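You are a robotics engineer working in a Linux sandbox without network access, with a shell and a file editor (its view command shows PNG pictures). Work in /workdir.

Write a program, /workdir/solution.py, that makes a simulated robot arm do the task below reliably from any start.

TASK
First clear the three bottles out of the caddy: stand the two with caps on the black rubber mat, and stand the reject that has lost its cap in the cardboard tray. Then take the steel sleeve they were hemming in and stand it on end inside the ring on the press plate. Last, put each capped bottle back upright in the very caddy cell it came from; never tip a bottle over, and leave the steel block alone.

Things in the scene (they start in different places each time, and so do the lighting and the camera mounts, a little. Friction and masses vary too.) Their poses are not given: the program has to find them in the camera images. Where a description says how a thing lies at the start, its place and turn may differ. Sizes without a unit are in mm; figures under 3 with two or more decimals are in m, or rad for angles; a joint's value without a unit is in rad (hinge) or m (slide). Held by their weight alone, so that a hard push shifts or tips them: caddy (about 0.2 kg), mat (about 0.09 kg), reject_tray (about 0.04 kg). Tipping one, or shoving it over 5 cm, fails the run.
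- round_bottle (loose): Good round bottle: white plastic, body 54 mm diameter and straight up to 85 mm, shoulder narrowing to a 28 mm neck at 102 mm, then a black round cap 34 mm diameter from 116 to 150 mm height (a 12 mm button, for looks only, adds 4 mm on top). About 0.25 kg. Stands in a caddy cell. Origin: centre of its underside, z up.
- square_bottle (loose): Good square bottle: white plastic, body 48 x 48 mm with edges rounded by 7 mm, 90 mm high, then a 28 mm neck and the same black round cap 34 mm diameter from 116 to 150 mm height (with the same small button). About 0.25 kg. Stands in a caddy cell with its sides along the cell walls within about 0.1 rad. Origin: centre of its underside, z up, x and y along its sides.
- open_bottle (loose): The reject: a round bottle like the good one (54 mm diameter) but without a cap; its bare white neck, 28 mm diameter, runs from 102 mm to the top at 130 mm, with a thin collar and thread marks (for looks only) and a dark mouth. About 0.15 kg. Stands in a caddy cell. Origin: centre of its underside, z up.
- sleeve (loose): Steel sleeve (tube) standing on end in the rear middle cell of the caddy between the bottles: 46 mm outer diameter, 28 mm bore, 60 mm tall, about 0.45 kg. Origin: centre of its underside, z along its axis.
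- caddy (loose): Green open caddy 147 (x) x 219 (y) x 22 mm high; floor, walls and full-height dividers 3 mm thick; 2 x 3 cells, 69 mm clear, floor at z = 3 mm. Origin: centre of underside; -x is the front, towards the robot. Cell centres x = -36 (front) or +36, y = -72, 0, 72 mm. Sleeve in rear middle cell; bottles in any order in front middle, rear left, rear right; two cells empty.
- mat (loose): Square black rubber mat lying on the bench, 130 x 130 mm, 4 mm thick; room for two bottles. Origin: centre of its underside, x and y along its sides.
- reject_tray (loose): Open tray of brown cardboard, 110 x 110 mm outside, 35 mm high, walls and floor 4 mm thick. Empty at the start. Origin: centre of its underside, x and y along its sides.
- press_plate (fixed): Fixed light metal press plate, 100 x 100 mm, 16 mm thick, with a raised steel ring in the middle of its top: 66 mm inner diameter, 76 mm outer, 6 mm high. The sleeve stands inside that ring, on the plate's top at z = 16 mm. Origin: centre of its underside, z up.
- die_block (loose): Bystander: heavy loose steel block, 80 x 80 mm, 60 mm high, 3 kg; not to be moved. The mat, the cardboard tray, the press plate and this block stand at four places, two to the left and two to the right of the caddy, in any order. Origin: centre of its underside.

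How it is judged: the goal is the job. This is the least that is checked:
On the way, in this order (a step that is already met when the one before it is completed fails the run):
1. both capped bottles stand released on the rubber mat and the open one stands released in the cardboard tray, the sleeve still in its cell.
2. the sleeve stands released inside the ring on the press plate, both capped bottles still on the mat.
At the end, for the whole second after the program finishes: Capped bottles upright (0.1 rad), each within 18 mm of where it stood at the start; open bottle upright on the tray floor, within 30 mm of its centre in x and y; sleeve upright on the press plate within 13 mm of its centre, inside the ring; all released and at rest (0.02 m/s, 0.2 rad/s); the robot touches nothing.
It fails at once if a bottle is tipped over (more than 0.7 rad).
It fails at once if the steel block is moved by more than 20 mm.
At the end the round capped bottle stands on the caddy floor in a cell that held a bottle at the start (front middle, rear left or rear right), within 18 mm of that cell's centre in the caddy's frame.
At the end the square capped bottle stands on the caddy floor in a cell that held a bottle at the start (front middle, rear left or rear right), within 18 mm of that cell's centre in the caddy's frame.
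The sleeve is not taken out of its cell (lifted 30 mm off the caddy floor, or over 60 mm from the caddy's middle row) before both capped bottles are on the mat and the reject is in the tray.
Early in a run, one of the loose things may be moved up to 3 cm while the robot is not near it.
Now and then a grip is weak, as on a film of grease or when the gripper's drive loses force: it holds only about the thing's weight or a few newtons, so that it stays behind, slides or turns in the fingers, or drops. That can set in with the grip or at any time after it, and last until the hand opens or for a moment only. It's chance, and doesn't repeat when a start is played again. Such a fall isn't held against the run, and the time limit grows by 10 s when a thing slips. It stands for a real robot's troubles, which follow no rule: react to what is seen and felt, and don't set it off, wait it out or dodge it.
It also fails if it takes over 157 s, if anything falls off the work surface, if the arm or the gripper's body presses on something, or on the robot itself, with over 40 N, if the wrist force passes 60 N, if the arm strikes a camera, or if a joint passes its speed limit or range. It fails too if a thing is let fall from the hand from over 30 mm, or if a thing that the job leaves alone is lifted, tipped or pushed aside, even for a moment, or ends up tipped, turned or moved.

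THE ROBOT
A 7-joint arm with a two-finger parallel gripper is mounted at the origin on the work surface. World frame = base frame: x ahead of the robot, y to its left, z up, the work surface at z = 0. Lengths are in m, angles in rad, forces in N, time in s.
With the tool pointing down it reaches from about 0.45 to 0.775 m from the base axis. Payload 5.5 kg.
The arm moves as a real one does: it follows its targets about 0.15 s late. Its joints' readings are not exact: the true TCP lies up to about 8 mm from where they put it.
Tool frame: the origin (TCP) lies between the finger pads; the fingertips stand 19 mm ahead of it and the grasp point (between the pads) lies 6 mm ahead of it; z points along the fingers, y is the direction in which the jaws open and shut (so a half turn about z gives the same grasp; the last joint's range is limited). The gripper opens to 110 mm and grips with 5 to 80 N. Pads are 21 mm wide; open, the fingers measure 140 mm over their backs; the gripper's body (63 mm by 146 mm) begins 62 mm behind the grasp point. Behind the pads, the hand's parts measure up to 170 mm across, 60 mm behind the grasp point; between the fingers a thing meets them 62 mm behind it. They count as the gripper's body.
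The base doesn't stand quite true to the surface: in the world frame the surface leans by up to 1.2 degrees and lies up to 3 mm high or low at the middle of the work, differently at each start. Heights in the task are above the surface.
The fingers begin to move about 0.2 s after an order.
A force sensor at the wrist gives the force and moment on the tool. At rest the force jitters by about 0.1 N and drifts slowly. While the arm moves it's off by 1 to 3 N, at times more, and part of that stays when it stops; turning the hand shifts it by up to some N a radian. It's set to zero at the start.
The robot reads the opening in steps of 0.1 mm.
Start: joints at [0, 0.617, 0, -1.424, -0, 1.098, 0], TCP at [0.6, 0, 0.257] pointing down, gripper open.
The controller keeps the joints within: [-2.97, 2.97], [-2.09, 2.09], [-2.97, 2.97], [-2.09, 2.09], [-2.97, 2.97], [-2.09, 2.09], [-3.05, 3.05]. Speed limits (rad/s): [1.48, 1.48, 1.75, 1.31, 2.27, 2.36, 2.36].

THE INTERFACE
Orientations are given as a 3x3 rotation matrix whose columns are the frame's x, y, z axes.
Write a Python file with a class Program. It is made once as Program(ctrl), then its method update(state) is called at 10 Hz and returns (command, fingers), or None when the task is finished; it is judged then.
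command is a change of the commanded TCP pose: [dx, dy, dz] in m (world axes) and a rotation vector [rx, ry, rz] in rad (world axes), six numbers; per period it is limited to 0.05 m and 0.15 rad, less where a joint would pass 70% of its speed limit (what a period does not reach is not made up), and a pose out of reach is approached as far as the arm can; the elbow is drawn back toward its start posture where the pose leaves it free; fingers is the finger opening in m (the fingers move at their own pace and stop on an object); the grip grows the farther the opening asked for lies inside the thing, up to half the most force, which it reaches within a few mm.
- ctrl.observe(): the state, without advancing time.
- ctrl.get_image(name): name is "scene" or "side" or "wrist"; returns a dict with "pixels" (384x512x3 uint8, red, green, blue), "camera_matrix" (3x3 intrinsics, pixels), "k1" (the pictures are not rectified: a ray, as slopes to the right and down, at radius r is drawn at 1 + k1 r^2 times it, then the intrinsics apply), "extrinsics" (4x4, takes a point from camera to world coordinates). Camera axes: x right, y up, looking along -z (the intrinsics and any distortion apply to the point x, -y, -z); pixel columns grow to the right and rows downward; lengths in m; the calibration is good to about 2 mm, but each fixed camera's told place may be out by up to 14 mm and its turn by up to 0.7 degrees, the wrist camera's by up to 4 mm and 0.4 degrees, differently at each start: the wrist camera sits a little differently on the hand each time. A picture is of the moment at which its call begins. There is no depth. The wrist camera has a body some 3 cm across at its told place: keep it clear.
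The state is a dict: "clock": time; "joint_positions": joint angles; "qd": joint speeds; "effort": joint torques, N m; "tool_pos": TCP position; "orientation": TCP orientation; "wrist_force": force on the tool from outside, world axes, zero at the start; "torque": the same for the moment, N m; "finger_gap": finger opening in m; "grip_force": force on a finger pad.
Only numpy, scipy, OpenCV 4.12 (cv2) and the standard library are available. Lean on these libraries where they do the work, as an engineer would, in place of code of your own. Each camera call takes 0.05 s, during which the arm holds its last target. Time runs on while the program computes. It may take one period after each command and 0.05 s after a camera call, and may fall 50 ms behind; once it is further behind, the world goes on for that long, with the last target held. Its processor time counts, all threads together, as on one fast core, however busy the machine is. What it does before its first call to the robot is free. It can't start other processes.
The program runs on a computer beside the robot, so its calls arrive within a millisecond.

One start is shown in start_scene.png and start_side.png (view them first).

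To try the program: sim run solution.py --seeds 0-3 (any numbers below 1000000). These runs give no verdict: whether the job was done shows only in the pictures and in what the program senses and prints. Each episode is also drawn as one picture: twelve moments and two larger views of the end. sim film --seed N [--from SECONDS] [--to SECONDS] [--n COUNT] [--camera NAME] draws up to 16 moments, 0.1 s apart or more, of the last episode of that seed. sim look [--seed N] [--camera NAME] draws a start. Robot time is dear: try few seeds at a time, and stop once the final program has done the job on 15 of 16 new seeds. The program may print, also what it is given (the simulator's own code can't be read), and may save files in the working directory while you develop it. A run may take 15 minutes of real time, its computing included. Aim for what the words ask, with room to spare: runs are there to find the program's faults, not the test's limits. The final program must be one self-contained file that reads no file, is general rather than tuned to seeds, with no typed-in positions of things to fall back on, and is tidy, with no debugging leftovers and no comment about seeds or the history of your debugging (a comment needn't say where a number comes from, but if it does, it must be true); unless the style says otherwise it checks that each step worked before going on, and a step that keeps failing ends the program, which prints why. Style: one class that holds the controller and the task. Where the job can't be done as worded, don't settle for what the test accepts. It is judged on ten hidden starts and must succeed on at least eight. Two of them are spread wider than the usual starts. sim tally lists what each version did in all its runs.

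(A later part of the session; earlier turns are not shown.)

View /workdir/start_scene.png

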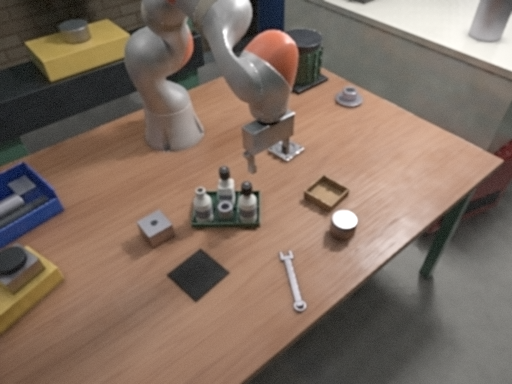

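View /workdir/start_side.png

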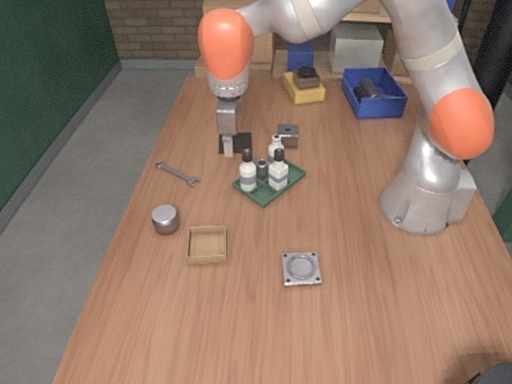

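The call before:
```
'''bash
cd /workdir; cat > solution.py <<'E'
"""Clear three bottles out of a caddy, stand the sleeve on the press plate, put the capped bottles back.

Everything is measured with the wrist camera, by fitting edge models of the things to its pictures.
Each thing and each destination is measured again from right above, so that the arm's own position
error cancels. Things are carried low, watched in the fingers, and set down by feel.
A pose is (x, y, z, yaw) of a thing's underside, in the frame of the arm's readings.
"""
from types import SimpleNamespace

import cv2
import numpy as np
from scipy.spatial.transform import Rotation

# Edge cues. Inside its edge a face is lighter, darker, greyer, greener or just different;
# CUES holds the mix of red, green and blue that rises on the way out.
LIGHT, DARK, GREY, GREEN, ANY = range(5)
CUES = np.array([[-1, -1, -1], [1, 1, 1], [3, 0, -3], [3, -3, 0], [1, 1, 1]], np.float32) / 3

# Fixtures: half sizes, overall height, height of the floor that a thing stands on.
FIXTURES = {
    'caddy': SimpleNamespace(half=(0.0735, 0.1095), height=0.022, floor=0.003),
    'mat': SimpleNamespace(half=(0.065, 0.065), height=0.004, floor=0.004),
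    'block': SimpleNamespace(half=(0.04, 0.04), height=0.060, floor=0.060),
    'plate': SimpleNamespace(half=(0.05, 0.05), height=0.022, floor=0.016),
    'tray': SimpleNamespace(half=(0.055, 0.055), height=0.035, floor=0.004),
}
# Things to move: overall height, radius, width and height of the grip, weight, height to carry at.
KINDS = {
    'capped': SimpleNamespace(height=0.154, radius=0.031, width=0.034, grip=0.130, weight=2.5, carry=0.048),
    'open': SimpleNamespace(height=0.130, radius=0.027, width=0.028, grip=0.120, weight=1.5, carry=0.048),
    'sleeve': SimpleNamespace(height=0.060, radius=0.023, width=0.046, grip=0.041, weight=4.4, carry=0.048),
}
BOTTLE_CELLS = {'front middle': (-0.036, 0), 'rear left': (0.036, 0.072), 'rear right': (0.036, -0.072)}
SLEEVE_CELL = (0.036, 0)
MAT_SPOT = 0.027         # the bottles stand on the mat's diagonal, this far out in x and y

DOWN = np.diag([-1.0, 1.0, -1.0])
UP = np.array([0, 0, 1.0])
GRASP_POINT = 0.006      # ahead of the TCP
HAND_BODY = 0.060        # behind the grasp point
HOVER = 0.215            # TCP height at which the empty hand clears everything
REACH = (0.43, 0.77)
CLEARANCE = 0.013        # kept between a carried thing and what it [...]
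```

```text
seed 1: stopped at 116.07 s: the program stopped with an error, or used up its computing time (116.07 s, 1.38 s of it while the program computed)
  peaks (forces smoothed over 0.04 s; joint_speed as a share of its limit): {'wrist_N': 39.03, 'joint_speed': 0.48}
  printed:
    Traceback (most recent call last):
      File "/workdir/dev.py", line 732, in update
        if r is None: s.save()
                      ~~~~~~^^
      File "/workdir/dev.py", line 738, in save
        if full: pickle.dump((s.shots,s.tr,s.fits,s.mount_shift),open(f'data/r{s.tag}.pkl','wb'))
                 ~~~~~~~~~~~^^^^^^^^^^^^^^^^^^^^^^^^^^^^^^^^^^^^^^^^^^^^^^^^^^^^^^^^^^^^^^^^^^^^^
    OSError: [Errno 27] File too large
    tag 1799217751.225
    31.8 s: the front middle bottle stands on the mat
    49.6 s: the rear left bottle stands on the tray
    65.8 s: the rear right bottle stands on the mat
    84.2 s: the sleeve stands on the plate
    102.7 s: the rear right bottle stands on the caddy
    116.0 s: the front middle bottle stands on the caddy
    Done at 116.0 s
seed 1 drawn, picture: /workdir/pics/film_10_1.png
1 run
14.18 discover caddy True 0.47 [649.6 135.2   1.5 287.9] mount [-1.1 -1.3 -0.1]
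14.28 discover mat True 0.57 [502.3 319.    3.2  91.6] mount [-1.1 -1.3 -0.1]
14.35 discover block True 0.76 [368.  265.2   2.1 -15.7] mount [-1.1 -1.3 -0.1]
14.56 discover plate True 0.76 [ 464.6 -264.7    6.1  111.1] mount [-1.1 -1.3 -0.1]
14.67 discover tray True 0.6 [ 353.  -400.3    6.6  189.9] mount [-1.1 -1.3 -0.1]
14.67 clutter 100 17 [[824, 196], [840, 212], [856, 228], [280, 692], [344, 692]]
18.92 fixture caddy True [0.51, 0.51] [649.2 135.    2.2 287.9] d [-0.4 -0.2  0.8 -0. ]
18.92 thing front middle bottle capped True 0.5 [616.3 122.8   5.5 287.9] d [ 1.7 -2.   0.3  0. ] caddy [-35.   -2.4]
18.92 thing rear left bottle open True 0.73 [662.6 215.3   2.4 287.9] d [-0.7  1.  -2.9  0. ] caddy [35.6 73.1]
18.92 thing rear right bottle capped True 0.57 [703.7  75.1   4.4 287.9] d [-0.4 -1.1 -0.9  0. ] caddy [ 35.3 -73. ]
18.92 thing sleeve sleeve True 0.76 [684.7 142.4   3.6 287.9] d [ 1.  -2.8 -1.7  0. ] caddy [36.2 -3. ]
20.57 fixture caddy True [0.63, 0.63] [649.1 135.2   2.6 286.7] d [-0.1  0.2  0.3 -1.2]
20.57 thing front middle bottle capped True 0.52 [615.7 122.8   4.7 286.7] d [-0.5 -0.3 -0.9  0. ] caddy [-35.5  -2.5]
22.62   seat [0.6, 0.33, 0.07, 0.16] [ -0.4   0.  135. ] gap 32.6 F 40.0 [0.8 0.8 0.1]
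23.67   seat [0.61, 0.36, 0.07, 0.14] [ -0.7   0.1 134.7] gap 32.6 F 40.0 [ 0.8  1.1 -2.1]
23.73 plan [616.3 123. ] [569.9 240.2] [526.7 348.3] h 0.048 len 0.24
24.08   seat [0.63, 0.33, 0.09, 0.15] [ -0.9   0.1 134.5] gap 32.6 F 40.0 [ 1.   0.9 -3.1]
24.43   seat [0.65, 0.35, 0.09, 0.15] [ -1.1   0.2 134.3] gap 32.6 F 40.0 [ 0.7  1.  -2.4]
24.98   seat [0.65, 0.33, 0.1, 0.15] [ -1.2   0.2 134.1] gap 32.6 F 40.0 [ 1.6 -0.  -2.4]
25.33   seat [0.65, 0.33, 0.07, 0.14] [ -1.3   0.2 134. ] gap 32.6 F 40.0 [ 1.1  0.7 -1.9]
25.68   seat [0.64, 0.33, 0.09, 0.15] [ -1.4   0.2 133.9] gap 32.6 F 40.0 [ 0.8  0.2 -2.3]
26.03   seat [0.64, 0.33, 0.08, 0.14] [ -1.4   0.2 133.8] gap 32.6 F 40.0 [ 0.7  0.7 -2. ]
26.38   seat [0.64, 0.34, 0.09, 0.13] [ -1.5   0.3 133.7] gap 32.6 F 40.0 [ 1.2  0.9 -2.3]
26.73   seat [0.64, 0.33, 0.08, 0.14] [ -1.5   0.3 133.7] gap 32.6 F 40.0 [ 0.9  0.9 -2. ]
27.08   seat [0.69, 0.33, 0.1, 0.16] [ -1.6   0.3 133.6] gap 32.6 F 40.0 [ 0.8  1.4 -1.4]
27.43   seat [0.66, 0.32, 0.07, 0.15] [ -1.6   0.3 133.6] gap 32.6 F 40.0 [ 0.3  2.2 -2.1]
27.68   seat [0.64, 0.33, 0.08, 0.15] [ -1.6   0.3 133.6] gap 32.6 F 40.0 [ 0.7  0.8 -2.1]
27.68 fixture mat True [0.58, 0.59] [502.6 320.9   2.7  97.1] d [ 0.3  2.  -0.5  5.5]
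28.13   seat [0.66, 0.33, 0.08, 0.17] [ -1.6   0.2 133.6] gap 32.6 F 40.0 [ 1.3  0.8 -1.6]
28.48   seat [0.67, 0.34, 0.08, 0.14] [ -1.6   0.3 133.6] gap 32.6 F 40.0 [ 0.4  0.5 -2.2]
28.83   seat [0.65, 0.32, 0.08, 0.16] [ -1.7   0.3 133.6] gap 32.6 F 40.0 [ 1.4  0.8 -1.8]
30.13 touch err 2.8 Fz [-2.1 -2.1 -2.2 -2.  -2.1 -1.9 -1.9 -2.1  6.5 13.3  4.4  1.9]
31.88 fixture mat True [0.57, 0.57] [502.6 320.7   2.7  97.2] d [ 0.  -0.2  0.1  0.1]
31.88 thing front middle bottle capped True 0.5 [525.  348.7   5.6 286.8] d [-2.  -1.8 -1.1  0. ] mat [25.  25.6]
33.23 fixture caddy True [0.52, 0.52] [649.1 135.4   1.7 287.9] d [-0.   0.2 -0.9  1.2]
33.23 thing rear left bottle open True 0.72 [661.9 214.2   2.3 287.9] d [-0.6 -1.5 -2.4  0. ] caddy [34.6 71.9]
35.38   seat [0.7, 0.18, 0.27, 0.17] [ -0.4  -0.2 123.7] gap 27.5 F 40.0 [ 0.9  0.8 -0.3]
36.43   seat [0.7, 0.24, 0.28, 0.17] [ -0.6  -0.2 123.4] gap 27.5 F 40.0 [ 0.6  0.9 -1.4]
36.52 plan [662.5 214.1] [ 461.3 -117.8] [ 353.  -400.3] h 0.048 len 0.70
36.88   seat [0.69, 0.25, 0.26, 0.17] [ -0.8  -0.2 123.2] gap 27.5 F 40.0 [ 0.4  0.6 -2.6]
37.23   seat [0.7, 0.26, 0.26, 0.18] [ -0.9  -0.2 123. ] gap 27.5 F 40.0 [ 0.9  1.1 -1.6]
37.77   seat [0.7, 0.26, 0.27, 0.18] [ -1.   -0.2 123. ] gap 27.5 F 40.0 [ 1.9  2.  -1.6]
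38.12   seat [0.69, 0.27, 0.26, 0.17] [ -1.   -0.2 123. ] gap 27.5 F 40.0 [ 0.4  1.3 -1.9]
38.48   seat [0.71, 0.26, 0.27, 0.18] [ -1.   -0.2 122.9] gap 27.5 F 40.0 [ 0.8  1.6 -1.6]
38.83   seat [0.71, 0.26, 0.25, 0.19] [ -1.   -0.2 122.9] gap 27.5 F 40.0 [ 0.8  1.  -1.1]
39.17   seat [0.71, 0.26, 0.26, 0.19] [ -1.1  -0.2 122.8] gap 27.5 F 40.0 [ 0.9  1.2 -1.7]
39.52   seat [0.71, 0.27, 0.26, 0.2] [ -1.1  -0.1 122.8] gap 27.5 F 40.0 [ 0.7  1.8 -1.9]
39.88   seat [0.7, 0.27, 0.27, 0.18] [ -1.1  -0.1 122.8] gap 27.5 F 40.0 [ 0.2  1.1 -1.6]
40.23   seat [0.71, 0.28, 0.27, 0.19] [ -1.2  -0.1 122.7] gap 27.5 F 40.0 [ 0.6  1.4 -1.9]
40.58   seat [0.72, 0.29, 0.27, 0.2] [ -1.1  -0.1 122.7] gap 27.5 F 40.0 [ 1.   1.1 -2.2]
40.92   seat [0.72, 0.29, 0.28, 0.19] [ -1.2  -0.1 122.7] gap 27.5 F 40.0 [ 0.4  1.3 -1.1]
41.27   seat [0.72, 0.31, 0.27, 0.22] [ -1.2  -0.1 122.6] gap 27.5 F 40.0 [ 0.9  0.9 -1.6]
41.62   seat [0.72, 0.31, 0.26, 0.2] [ -1.2  -0.1 122.6] gap 27.5 F 40.0 [ 0.6  0.2 -1.1]
41.98   seat [0.72, 0.31, 0.26, 0.19] [ -1.2  -0.1 122.6] gap 27.5 F 40.0 [ 1.1  1.3 -1.1]
42.33   seat [0.71, 0.3, 0.27, 0.18] [ -1.2  -0.1 122.6] gap 27.5 F 40.0 [ 1.7  0.9 -1.1]
42.67   seat [0.72, 0.32, 0.28, 0.19] [ -1.2  -0.1 122.6] gap 27.5 F 40.0 [ 0.9  0.8 -1.4]
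43.02   seat [0.73, 0.31, 0.28, 0.17] [ -1.2  -0.1 122.6] gap 27.5 F 40.0 [ 0.9  0.8 -1.5]
43.38   seat [0.73, 0.32, 0.27, 0.17] [ -1.3  -0.1 122.6] gap 27.5 F 40.0 [ 0.8  0.9 -2.1]
43.73   seat [0.74, 0.31, 0.27, 0.17] [ -1.3  -0.1 122.5] gap 27.5 F 40.0 [ 0.6  0.6 -1.3]
44.08   seat [0.74, 0.32, 0.27, 0.18] [ -1.3  -0.1 122.6] gap 27.5 F 40.0 [ 1.2  1.2 -1.2]
44.42   seat [0.74, 0.32, 0.27, 0.19] [ -1.3  -0.1 122.6] gap 27.5 F 40.0 [ 0.1  0.7 -1.6]
45.08   seat [0.74, 0.32, 0.28, 0.18] [ -1.2  -0.1 122.6] gap 27.5 F 40.0 [ 0.8  0.7 -1.8]
45.08 fixture tray True [0.62, 0.66] [ 355.1 -399.5    6.   191.8] d [ 2.1  0.8 -0.6  2. ]
45.52   seat [0.75, 0.32, 0.26, 0.18] [ -1.2  -0.1 122.6] gap 27.5 F 40.0 [ 0.9  0.8 -0.9]
45.88   seat [0.74, 0.32, 0.27, 0.19] [ -1.2  -0.1 122.7] gap 27.5 F 40.0 [ 0.9  0.6 -1.4]
46.23   seat [0.75, 0.32, 0.27, 0.18] [ -1.2  -0.1 122.6] gap 27.5 F 40.0 [ 0.3  0.3 -2.4]
47.83 touch err 1.3 Fz [-1.5 -1.5 -1.3 -1.3 -1.5 -1.5 -1.7 -1.4 13.1 25.8 11.   6.4]
49.67 fixture tray True [0.64, 0.64] [ 352.4 -400.1    6.9  192.7] d [-2.7 -0.6  0.9  0.9]
49.67 thing rear left bottle open True 0.7 [ 354.5 -398.5    8.5  288.8] d [ 1.9  1.6 -2.3  0. ] tray [2.3 1.2]
52.42 fixture caddy True [0.53, 0.53] [649.1 133.7   2.8 286.1] d [ 0.  -1.8  1.2 -1.8]
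52.42 thing rear right bottle capped True 0.48 [702.8  74.    3.9 286.1] d [-0.7  0.4 -1.9  0. ] caddy [ 34.7 -72.4]
54.48   seat [0.69, 0.33, 0.06, 0.14] [ -0.2  -0.  135.2] gap 33.4 F 40.0 [0.5 0.8 0.3]
55.52   seat [0.69, 0.35, 0.07, 0.13] [ -0.3   0.  135.1] gap 33.4 F 40.0 [ 0.8  1.  -3. ]
55.65 plan [703.   74.2] [577.7 179. ] [478.3 291.3] h 0.077 len 0.31
56.00   seat [0.67, 0.34, 0.07, 0.14] [ -0.5   0.1 135. ] gap 33.4 F 40.0 [ 0.7  1.  -3.6]
56.35   seat [0.67, 0.36, 0.07, 0.12] [ -0.5   0.1 135. ] gap 33.4 F 40.0 [ 0.4  0.6 -3.2]
56.70   seat [0.66, 0.34, 0.08, 0.14] [ -0.5   0.1 134.9] gap 33.4 F 40.0 [ 0.5  0.7 -3. ]
57.05   seat [0.67, 0.35, 0.09, 0.14] [ -0.6   0.1 134.8] gap 33.4 F 40.0 [ 0.6  0.6 -2.5]
57.50   seat [0.66, 0.34, 0.07, 0.13] [ -0.6   0.1 134.8] gap 33.4 F 40.0 [ 1.1 -0.2 -2.6]
57.85   seat [0.72, 0.35, 0.08, 0.15] [ -0.7   0.1 134.7] gap 33.4 F 40.0 [ 1.2  0.8 -2.8]
58.20   seat [0.67, 0.34, 0.07, 0.14] [ -0.7   0.1 134.7] gap 33.4 F 40.0 [ 0.5  0.4 -3.2]
58.55   seat [0.67, 0.33, 0.08, 0.16] [ -0.7   0.1 134.7] gap 33.4 F 40.0 [ 0.4  0.8 -3.1]
58.90   seat [0.72, 0.33, 0.06, 0.15] [ -0.7   0.1 134.6] gap 33.4 F 40.0 [ 1.2  0.6 -2.8]
59.25   seat [0.7, 0.36, 0.05, 0.16] [ -0.8   0.2 134.5] gap 33.4 F 40.0 [ 1.2  0.5 -3.3]
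59.60   seat [0.69, 0.32, 0.08, 0.14] [ -0.9   0.2 134.4] gap 33.4 F 40.0 [ 1.1  0.9 -3.1]
59.95   seat [0.65, 0.34, 0.07, 0.15] [ -0.9   0.2 134.4] gap 33.4 F 40.0 [ 0.9  0.5 -3.2]
60.30   seat [0.66, 0.32, 0.06, 0.15] [ -0.9   0.2 134.4] gap 33.4 F 40.0 [ 0.7  0.6 -2.3]
60.65   seat [0.65, 0.33, 0.08, 0.13] [ -1.    0.2 134.3] gap 33.4 F 40.0 [-0.   1.6 -2.6]
60.90   seat [0.66, 0.36, 0.09, 0.13] [ -1.    0.2 134.3] gap 33.4 F 40.0 [ 0.5  0.8 -3.1]
60.90 fixture mat True [0.59, 0.59] [502.4 321.1   3.2  95.7] d [-0.1  0.4  0.5 -1.6]
61.35   seat [0.69, 0.33, 0.06, 0.16] [ -1.    0.2 134.3] gap 33.4 F 40.0 [ 0.9  0.6 -2.2]
61.70   seat [0.7, 0.32, 0.07, 0.15] [ -1.    0.2 134.3] gap 33.4 F 40.0 [ 0.3  1.  -2.4]
62.05   seat [0.68, 0.34, 0.07, 0.14] [ -1.    0.2 134.3] gap 33.4 F 40.0 [ 1.1  0.3 -2.8]
62.40   seat [0.71, 0.33, 0.06, 0.15] [ -1.    0.2 134.3] gap 33.4 F 40.0 [ 0.7  0.9 -3.3]
64.10 touch err 1.7 Fz [-3.1 -2.9 -2.9 -3.  -2.9 -2.9 -2.8 -2.4 25.2 34.3 14.3  8.3]
65.85 fixture mat True [0.6, 0.6] [502.3 321.1   3.5  95.6] d [-0.1 -0.   0.2 -0.1]
65.85 thing rear right bottle capped True 0.5 [476.7 290.4   6.2 286. ] d [-1.4 -1.6 -1.3  0. ] mat [-28.4 -28.2]
67.40 fixture caddy True [0.62, 0.62] [649.1 134.8   2.  286.8] d [ 0.   1.1 -0.9  0.7]
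67.40 thing sleeve sleeve True 0.63 [684.  142.    2.8 286.8] d [-0.7 -0.1 -2.2  0. ] caddy [35.5 -3. ]
70.15   seat [0.35, 0.09, 0.15, 0.08] [ 0.1 -0.3 46.7] gap 45.1 F 40.0 [0.5 0.4 0.2]
71.10   seat [0.34, 0.06, 0.13, 0.09] [ 0.1 -0.7 46.6] gap 45.1 F 40.0 [ 0.7  0.7 -4.3]
71.17 plan [683.9 141.2] [569.4 -70.9] [ 464.6 -264.7] h 0.048 len 0.46
71.53   seat [0.42, 0.08, 0.12, 0.07] [ 0.3 -1.  46.7] gap 45.1 F 40.0 [ 0.7  0.6 -5. ]
71.88   seat [0.4, 0.09, 0.13, 0.09] [ 0.4 -1.1 46.9] gap 45.1 F 40.0 [ 0.4  0.5 -4. ]
72.22   seat [0.42, 0.09, 0.12, 0.06] [ 0.5 -1.1 47. ] gap 45.1 F 40.0 [ 0.3  0.6 -3.3]
72.58   seat [0.38, 0.07, 0.14, 0.08] [ 0.6 -1.1 47.2] gap 45.1 F 40.0 [ 0.9  1.5 -4.3]
72.92   seat [0.3, 0.08, 0.15, 0.07] [ 0.7 -0.9 47.8] gap 45.1 F 40.0 [ 0.8  0.6 -4.1]
73.28   seat [0.4, 0.09, 0.14, 0.08] [ 0.9 -0.9 47.6] gap 45.1 F 40.0 [ 0.8  1.5 -4.7]
73.62   seat [0.37, 0.07, 0.12, 0.08] [ 1.  -0.6 47.7] gap 45.1 F 40.0 [ 0.1  0.8 -3.9]
73.97   seat [0.33, 0.08, 0.16, 0.06] [ 1.  -0.3 47.9] gap 45.1 F 40.0 [-0.   0.5 -4.5]
74.33   seat [0.34, 0.09, 0.14, 0.08] [ 0.9 -0.3 47.7] gap 45.1 F 40.0 [ 0.3  0.1 -4.8]
74.67   seat [0.35, 0.18, 0.14, 0.08] [ 0.9 -0.6 47.6] gap 45.1 F 40.0 [-0.   0.2 -4.8]
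75.03   seat [0.39, 0.12, 0.16, 0.09] [ 0.7 -0.2 47.5] gap 45.1 F 40.0 [-0.4  1.  -4.1]
75.38   seat [0.33, 0.09, 0.17, 0.11] [ 0.9  0.1 47.5] gap 45.1 F 40.0 [-0.6 -0.1 -4.5]
75.72   seat [0.34, 0.12, 0.15, 0.09] [ 0.6  0.2 47.2] gap 45.1 F 40.0 [-0.6  0.3 -4.2]
76.08   seat [0.37, 0.13, 0.14, 0.09] [ 0.4  0.2 46.8] gap 45.1 F 40.0 [-1.5 -0.4 -4.2]
76.42   seat [0.3, 0.15, 0.11, 0.1] None gap 45.1 F 40.0 [-1.2 -0.3 -4.6]
76.78   seat [0.24, 0.14, 0.13, 0.07] None gap 45.1 F 40.0 [-1.2 -0.4 -4.6]
77.12   seat [0.31, 0.12, 0.14, 0.1] [ 0.3  0.3 47.6] gap 45.1 F 40.0 [-1.9 -1.2 -4.3]
79.17   seat [0.33, 0.15, 0.1, 0.1] [ 0.3  0.4 47.7] gap 45.1 F 40.0 [-1.4 -0.4 -4.2]
79.17 fixture plate True [0.41, 0.41] [ 465.6 -262.8    1.8  110.2] d [ 1.   1.9 -4.3 -0.9]
79.62   seat [0.32, 0.13, 0.1, 0.1] [ 0.4  0.4 47.7] gap 45.1 F 40.0 [-1.5 -0.1 -3.9]
79.97   seat [0.31, 0.14, 0.12, 0.09] [ 0.4  0.4 47.7] gap 45.1 F 40.0 [-1.3 -0.4 -4.4]
81.88 touch err 0.0 Fz [-4.3 -4.2 -4.2 -4.2 -4.1 -4.  -4.1 -4.4 28.2 39.3 16.4  9.1]
84.22 fixture plate True [0.61, 0.61] [ 465.8 -263.6    3.9  112.8] d [ 0.2 -0.7  2.1  2.6]
84.22 thing sleeve sleeve True 0.52 [ 466.6 -262.7   19.5 -515.2] d [ 0.4  1.  -0.4  0. ] plate [0.8 0.7]
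88.58 fixture mat True [0.59, 0.59] [502.5 321.1   3.1  94.6] d [ 0.2 -0.  -0.4 -1. ]
88.58 thing rear right bottle capped True 0.51 [476.6 290.2   5.7 285. ] d [-0.3 -0.1 -1.3  0. ] mat [-28.7 -28.3]
91.22   seat [0.57, 0.2, 0.06, 0.14] [ -0.4  -0.4 134.5] gap 33.4 F 40.0 [ 0.6  0.8 -0.6]
92.28   seat [0.56, 0.32, 0.05, 0.13] [ -0.7  -0.3 134.2] gap 33.4 F 40.0 [ 0.7  1.  -3.1]
92.35 plan [477.3 290.1] [595.2 178.2] [704.   75.9] h 0.073 len 0.31
92.70   seat [0.56, 0.32, 0.06, 0.12] [ -0.9  -0.2 133.9] gap 33.4 F 40.0 [ 0.8  0.7 -3.7]
93.05   seat [0.57, 0.35, 0.08, 0.15] [ -1.2  -0.2 133.6] gap 33.4 F 40.0 [ 1.3  1.  -3.2]
93.40   seat [0.62, 0.32, 0.07, 0.12] [ -1.3  -0.1 133.4] gap 33.4 F 40.0 [ 0.7  1.  -3.3]
93.95   seat [0.62, 0.33, 0.06, 0.14] [ -1.4  -0.1 133.3] gap 33.4 F 40.0 [-0.5  1.6 -3.1]
94.30   seat [0.59, 0.34, 0.05, 0.15] [ -1.5  -0.1 133.2] gap 33.4 F 40.0 [ 0.6  1.3 -2.7]
94.65   seat [0.62, 0.34, 0.05, 0.14] [ -1.6  -0.1 133.1] gap 33.4 F 40.0 [ 0.3  0.5 -2.9]
95.00   seat [0.61, 0.34, 0.07, 0.14] [ -1.6  -0.1 133.1] gap 33.4 F 40.0 [ 1.   0.7 -2.7]
95.35   seat [0.67, 0.32, 0.07, 0.16] [ -1.6  -0.  133.1] gap 33.4 F 40.0 [ 0.3  1.5 -2.8]
95.70   seat [0.65, 0.32, 0.06, 0.13] [ -1.6  -0.  133.1] gap 33.4 F 40.0 [ 0.8  0.6 -3.2]
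96.05   seat [0.67, 0.35, 0.08, 0.13] [ -1.6  -0.1 133.1] gap 33.4 F 40.0 [ 0.8  0.9 -2.8]
96.40   seat [0.67, 0.31, 0.07, 0.13] [ -1.6  -0.1 133.1] gap 33.4 F 40.0 [-0.2  1.4 -3. ]
96.75   seat [0.69, 0.35, 0.1, 0.13] [ -1.5  -0.1 133.2] gap 33.4 F 40.0 [ 0.4  0.8 -2.6]
97.10   seat [0.67, 0.32, 0.07, 0.14] [ -1.5  -0.1 133.2] gap 33.4 F 40.0 [ 1.2  0.3 -2.8]
97.35   seat [0.64, 0.35, 0.08, 0.13] [ -1.5  -0.1 133.3] gap 33.4 F 40.0 [ 0.8  0.5 -3.2]
97.35 fixture caddy True [0.57, 0.57] [649.4 133.5   3.  286.6] d [ 0.3 -1.3  1.1 -0.2]
97.80   seat [0.64, 0.35, 0.06, 0.14] [ -1.4  -0.1 133.3] gap 33.4 F 40.0 [ 0.7  0.8 -2.3]
98.15   seat [0.66, 0.35, 0.06, 0.12] [ -1.4  -0.1 133.4] gap 33.4 F 40.0 [ 0.9  0.7 -3.2]
98.50   seat [0.66, 0.34, 0.06, 0.12] [ -1.4  -0.1 133.4] gap 33.4 F 40.0 [ 0.8  0.4 -3.3]
98.85   seat [0.71, 0.32, 0.07, 0.12] [ -1.4  -0.1 133.4] gap 33.4 F 40.0 [ 0.4  0.6 -3.5]
100.85 touch err -1.0 Fz [-3.  -2.9 -2.7 -2.7 -2.8 -2.8 -2.9 -2.8 10.4 16.9  6.7  3.9]
102.70 fixture caddy True [0.56, 0.56] [649.1 133.7   2.6 285.9] d [-0.3  0.2 -0.4 -0.8]
102.70 thing rear right bottle capped True 0.49 [703.4  75.3   3.9 286. ] d [-0.9  0.5 -1.7  0. ] caddy [ 35.6 -71.4]
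104.55 fixture mat True [0.57, 0.57] [502.6 320.9   2.7  97.3] d [ 0.1 -0.2 -0.4  2.7]
104.55 thing front middle bottle capped True 0.51 [525.3 349.    6.3 286.9] d [ 0.3  0.1 -0.4  0. ] mat [25.3 25.7]
106.60   seat [0.59, 0.32, 0.07, 0.13] [ -0.5  -0.2 134.5] gap 32.5 F 40.0 [ 0.7  0.9 -0.6]
107.65   seat [0.61, 0.33, 0.1, 0.13] [ -0.9  -0.1 134.2] gap 32.5 F 40.0 [ 0.9  0.7 -2.3]
107.72 plan [526.1 349.1] [571.8 231.8] [614.6 123.5] h 0.048 len 0.24
108.08   seat [0.59, 0.34, 0.1, 0.15] [ -1.2  -0.1 133.9] gap 32.5 F 40.0 [ 1.1  0.4 -2.2]
108.42   seat [0.61, 0.32, 0.09, 0.14] [ -1.4   0.  133.6] gap 32.5 F 40.0 [ 0.9  1.2 -1.9]
108.97   seat [0.62, 0.36, 0.1, 0.15] [ -1.6   0.  133.4] gap 32.5 F 40.0 [ 0.2  1.5 -2.2]
109.33   seat [0.62, 0.33, 0.11, 0.14] [ -1.7   0.1 133.2] gap 32.5 F 40.0 [ 0.3  0.8 -1.7]
109.67   seat [0.64, 0.34, 0.1, 0.14] [ -1.7   0.1 133.2] gap 32.5 F 40.0 [ 0.7  1.2 -2.1]
110.03   seat [0.67, 0.32, 0.07, 0.13] [ -1.8   0.1 133.1] gap 32.5 F 40.0 [ 1.1  0.1 -1.8]
110.38   seat [0.67, 0.33, 0.08, 0.14] [ -1.9   0.1 133. ] gap 32.5 F 40.0 [ 0.5  0.8 -1.3]
110.72   seat [0.67, 0.32, 0.09, 0.15] [ -1.9   0.1 132.9] gap 32.5 F 40.0 [ 1.3  0.8 -1.9]
111.08   seat [0.67, 0.3, 0.08, 0.13] [ -1.9   0.1 133. ] gap 32.5 F 40.0 [ 0.9  0.6 -1.7]
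111.42   seat [0.68, 0.34, 0.09, 0.13] [ -1.9   0.2 133. ] gap 32.5 F 40.0 [ 1.   0.2 -1.8]
111.67   seat [0.67, 0.35, 0.06, 0.16] [ -1.9   0.2 133. ] gap 32.5 F 40.0 [ 0.6  0.7 -2.3]
111.67 fixture caddy True [0.65, 0.65] [648.9 135.2   2.1 286.5] d [-0.2  1.5 -0.5  0.7]
112.12   seat [0.66, 0.35, 0.06, 0.15] [ -1.9   0.2 132.9] gap 32.5 F 40.0 [ 0.7  0.3 -1.3]
112.47   seat [0.65, 0.34, 0.09, 0.16] [ -1.9   0.2 133. ] gap 32.5 F 40.0 [ 0.8  1.  -2.2]
112.83   seat [0.67, 0.33, 0.08, 0.15] [ -1.9   0.2 133. ] gap 32.5 F 40.0 [ 0.8  0.9 -2.4]
114.22 touch err 2.0 Fz [-2.  -2.3 -2.1 -2.2 -2.1 -2.1 -2.  -2.1  7.5 15.3  5.7  3.1]
116.08 fixture caddy True [0.66, 0.66] [649.  135.2   2.1 286.4] d [ 0.1  0.  -0.  -0.1]
116.08 thing front middle bottle capped True 0.55 [612.4 124.7   4.2 285.8] d [-2.3 -0.2 -0.8  0. ] caddy [-38.    0.3]
```

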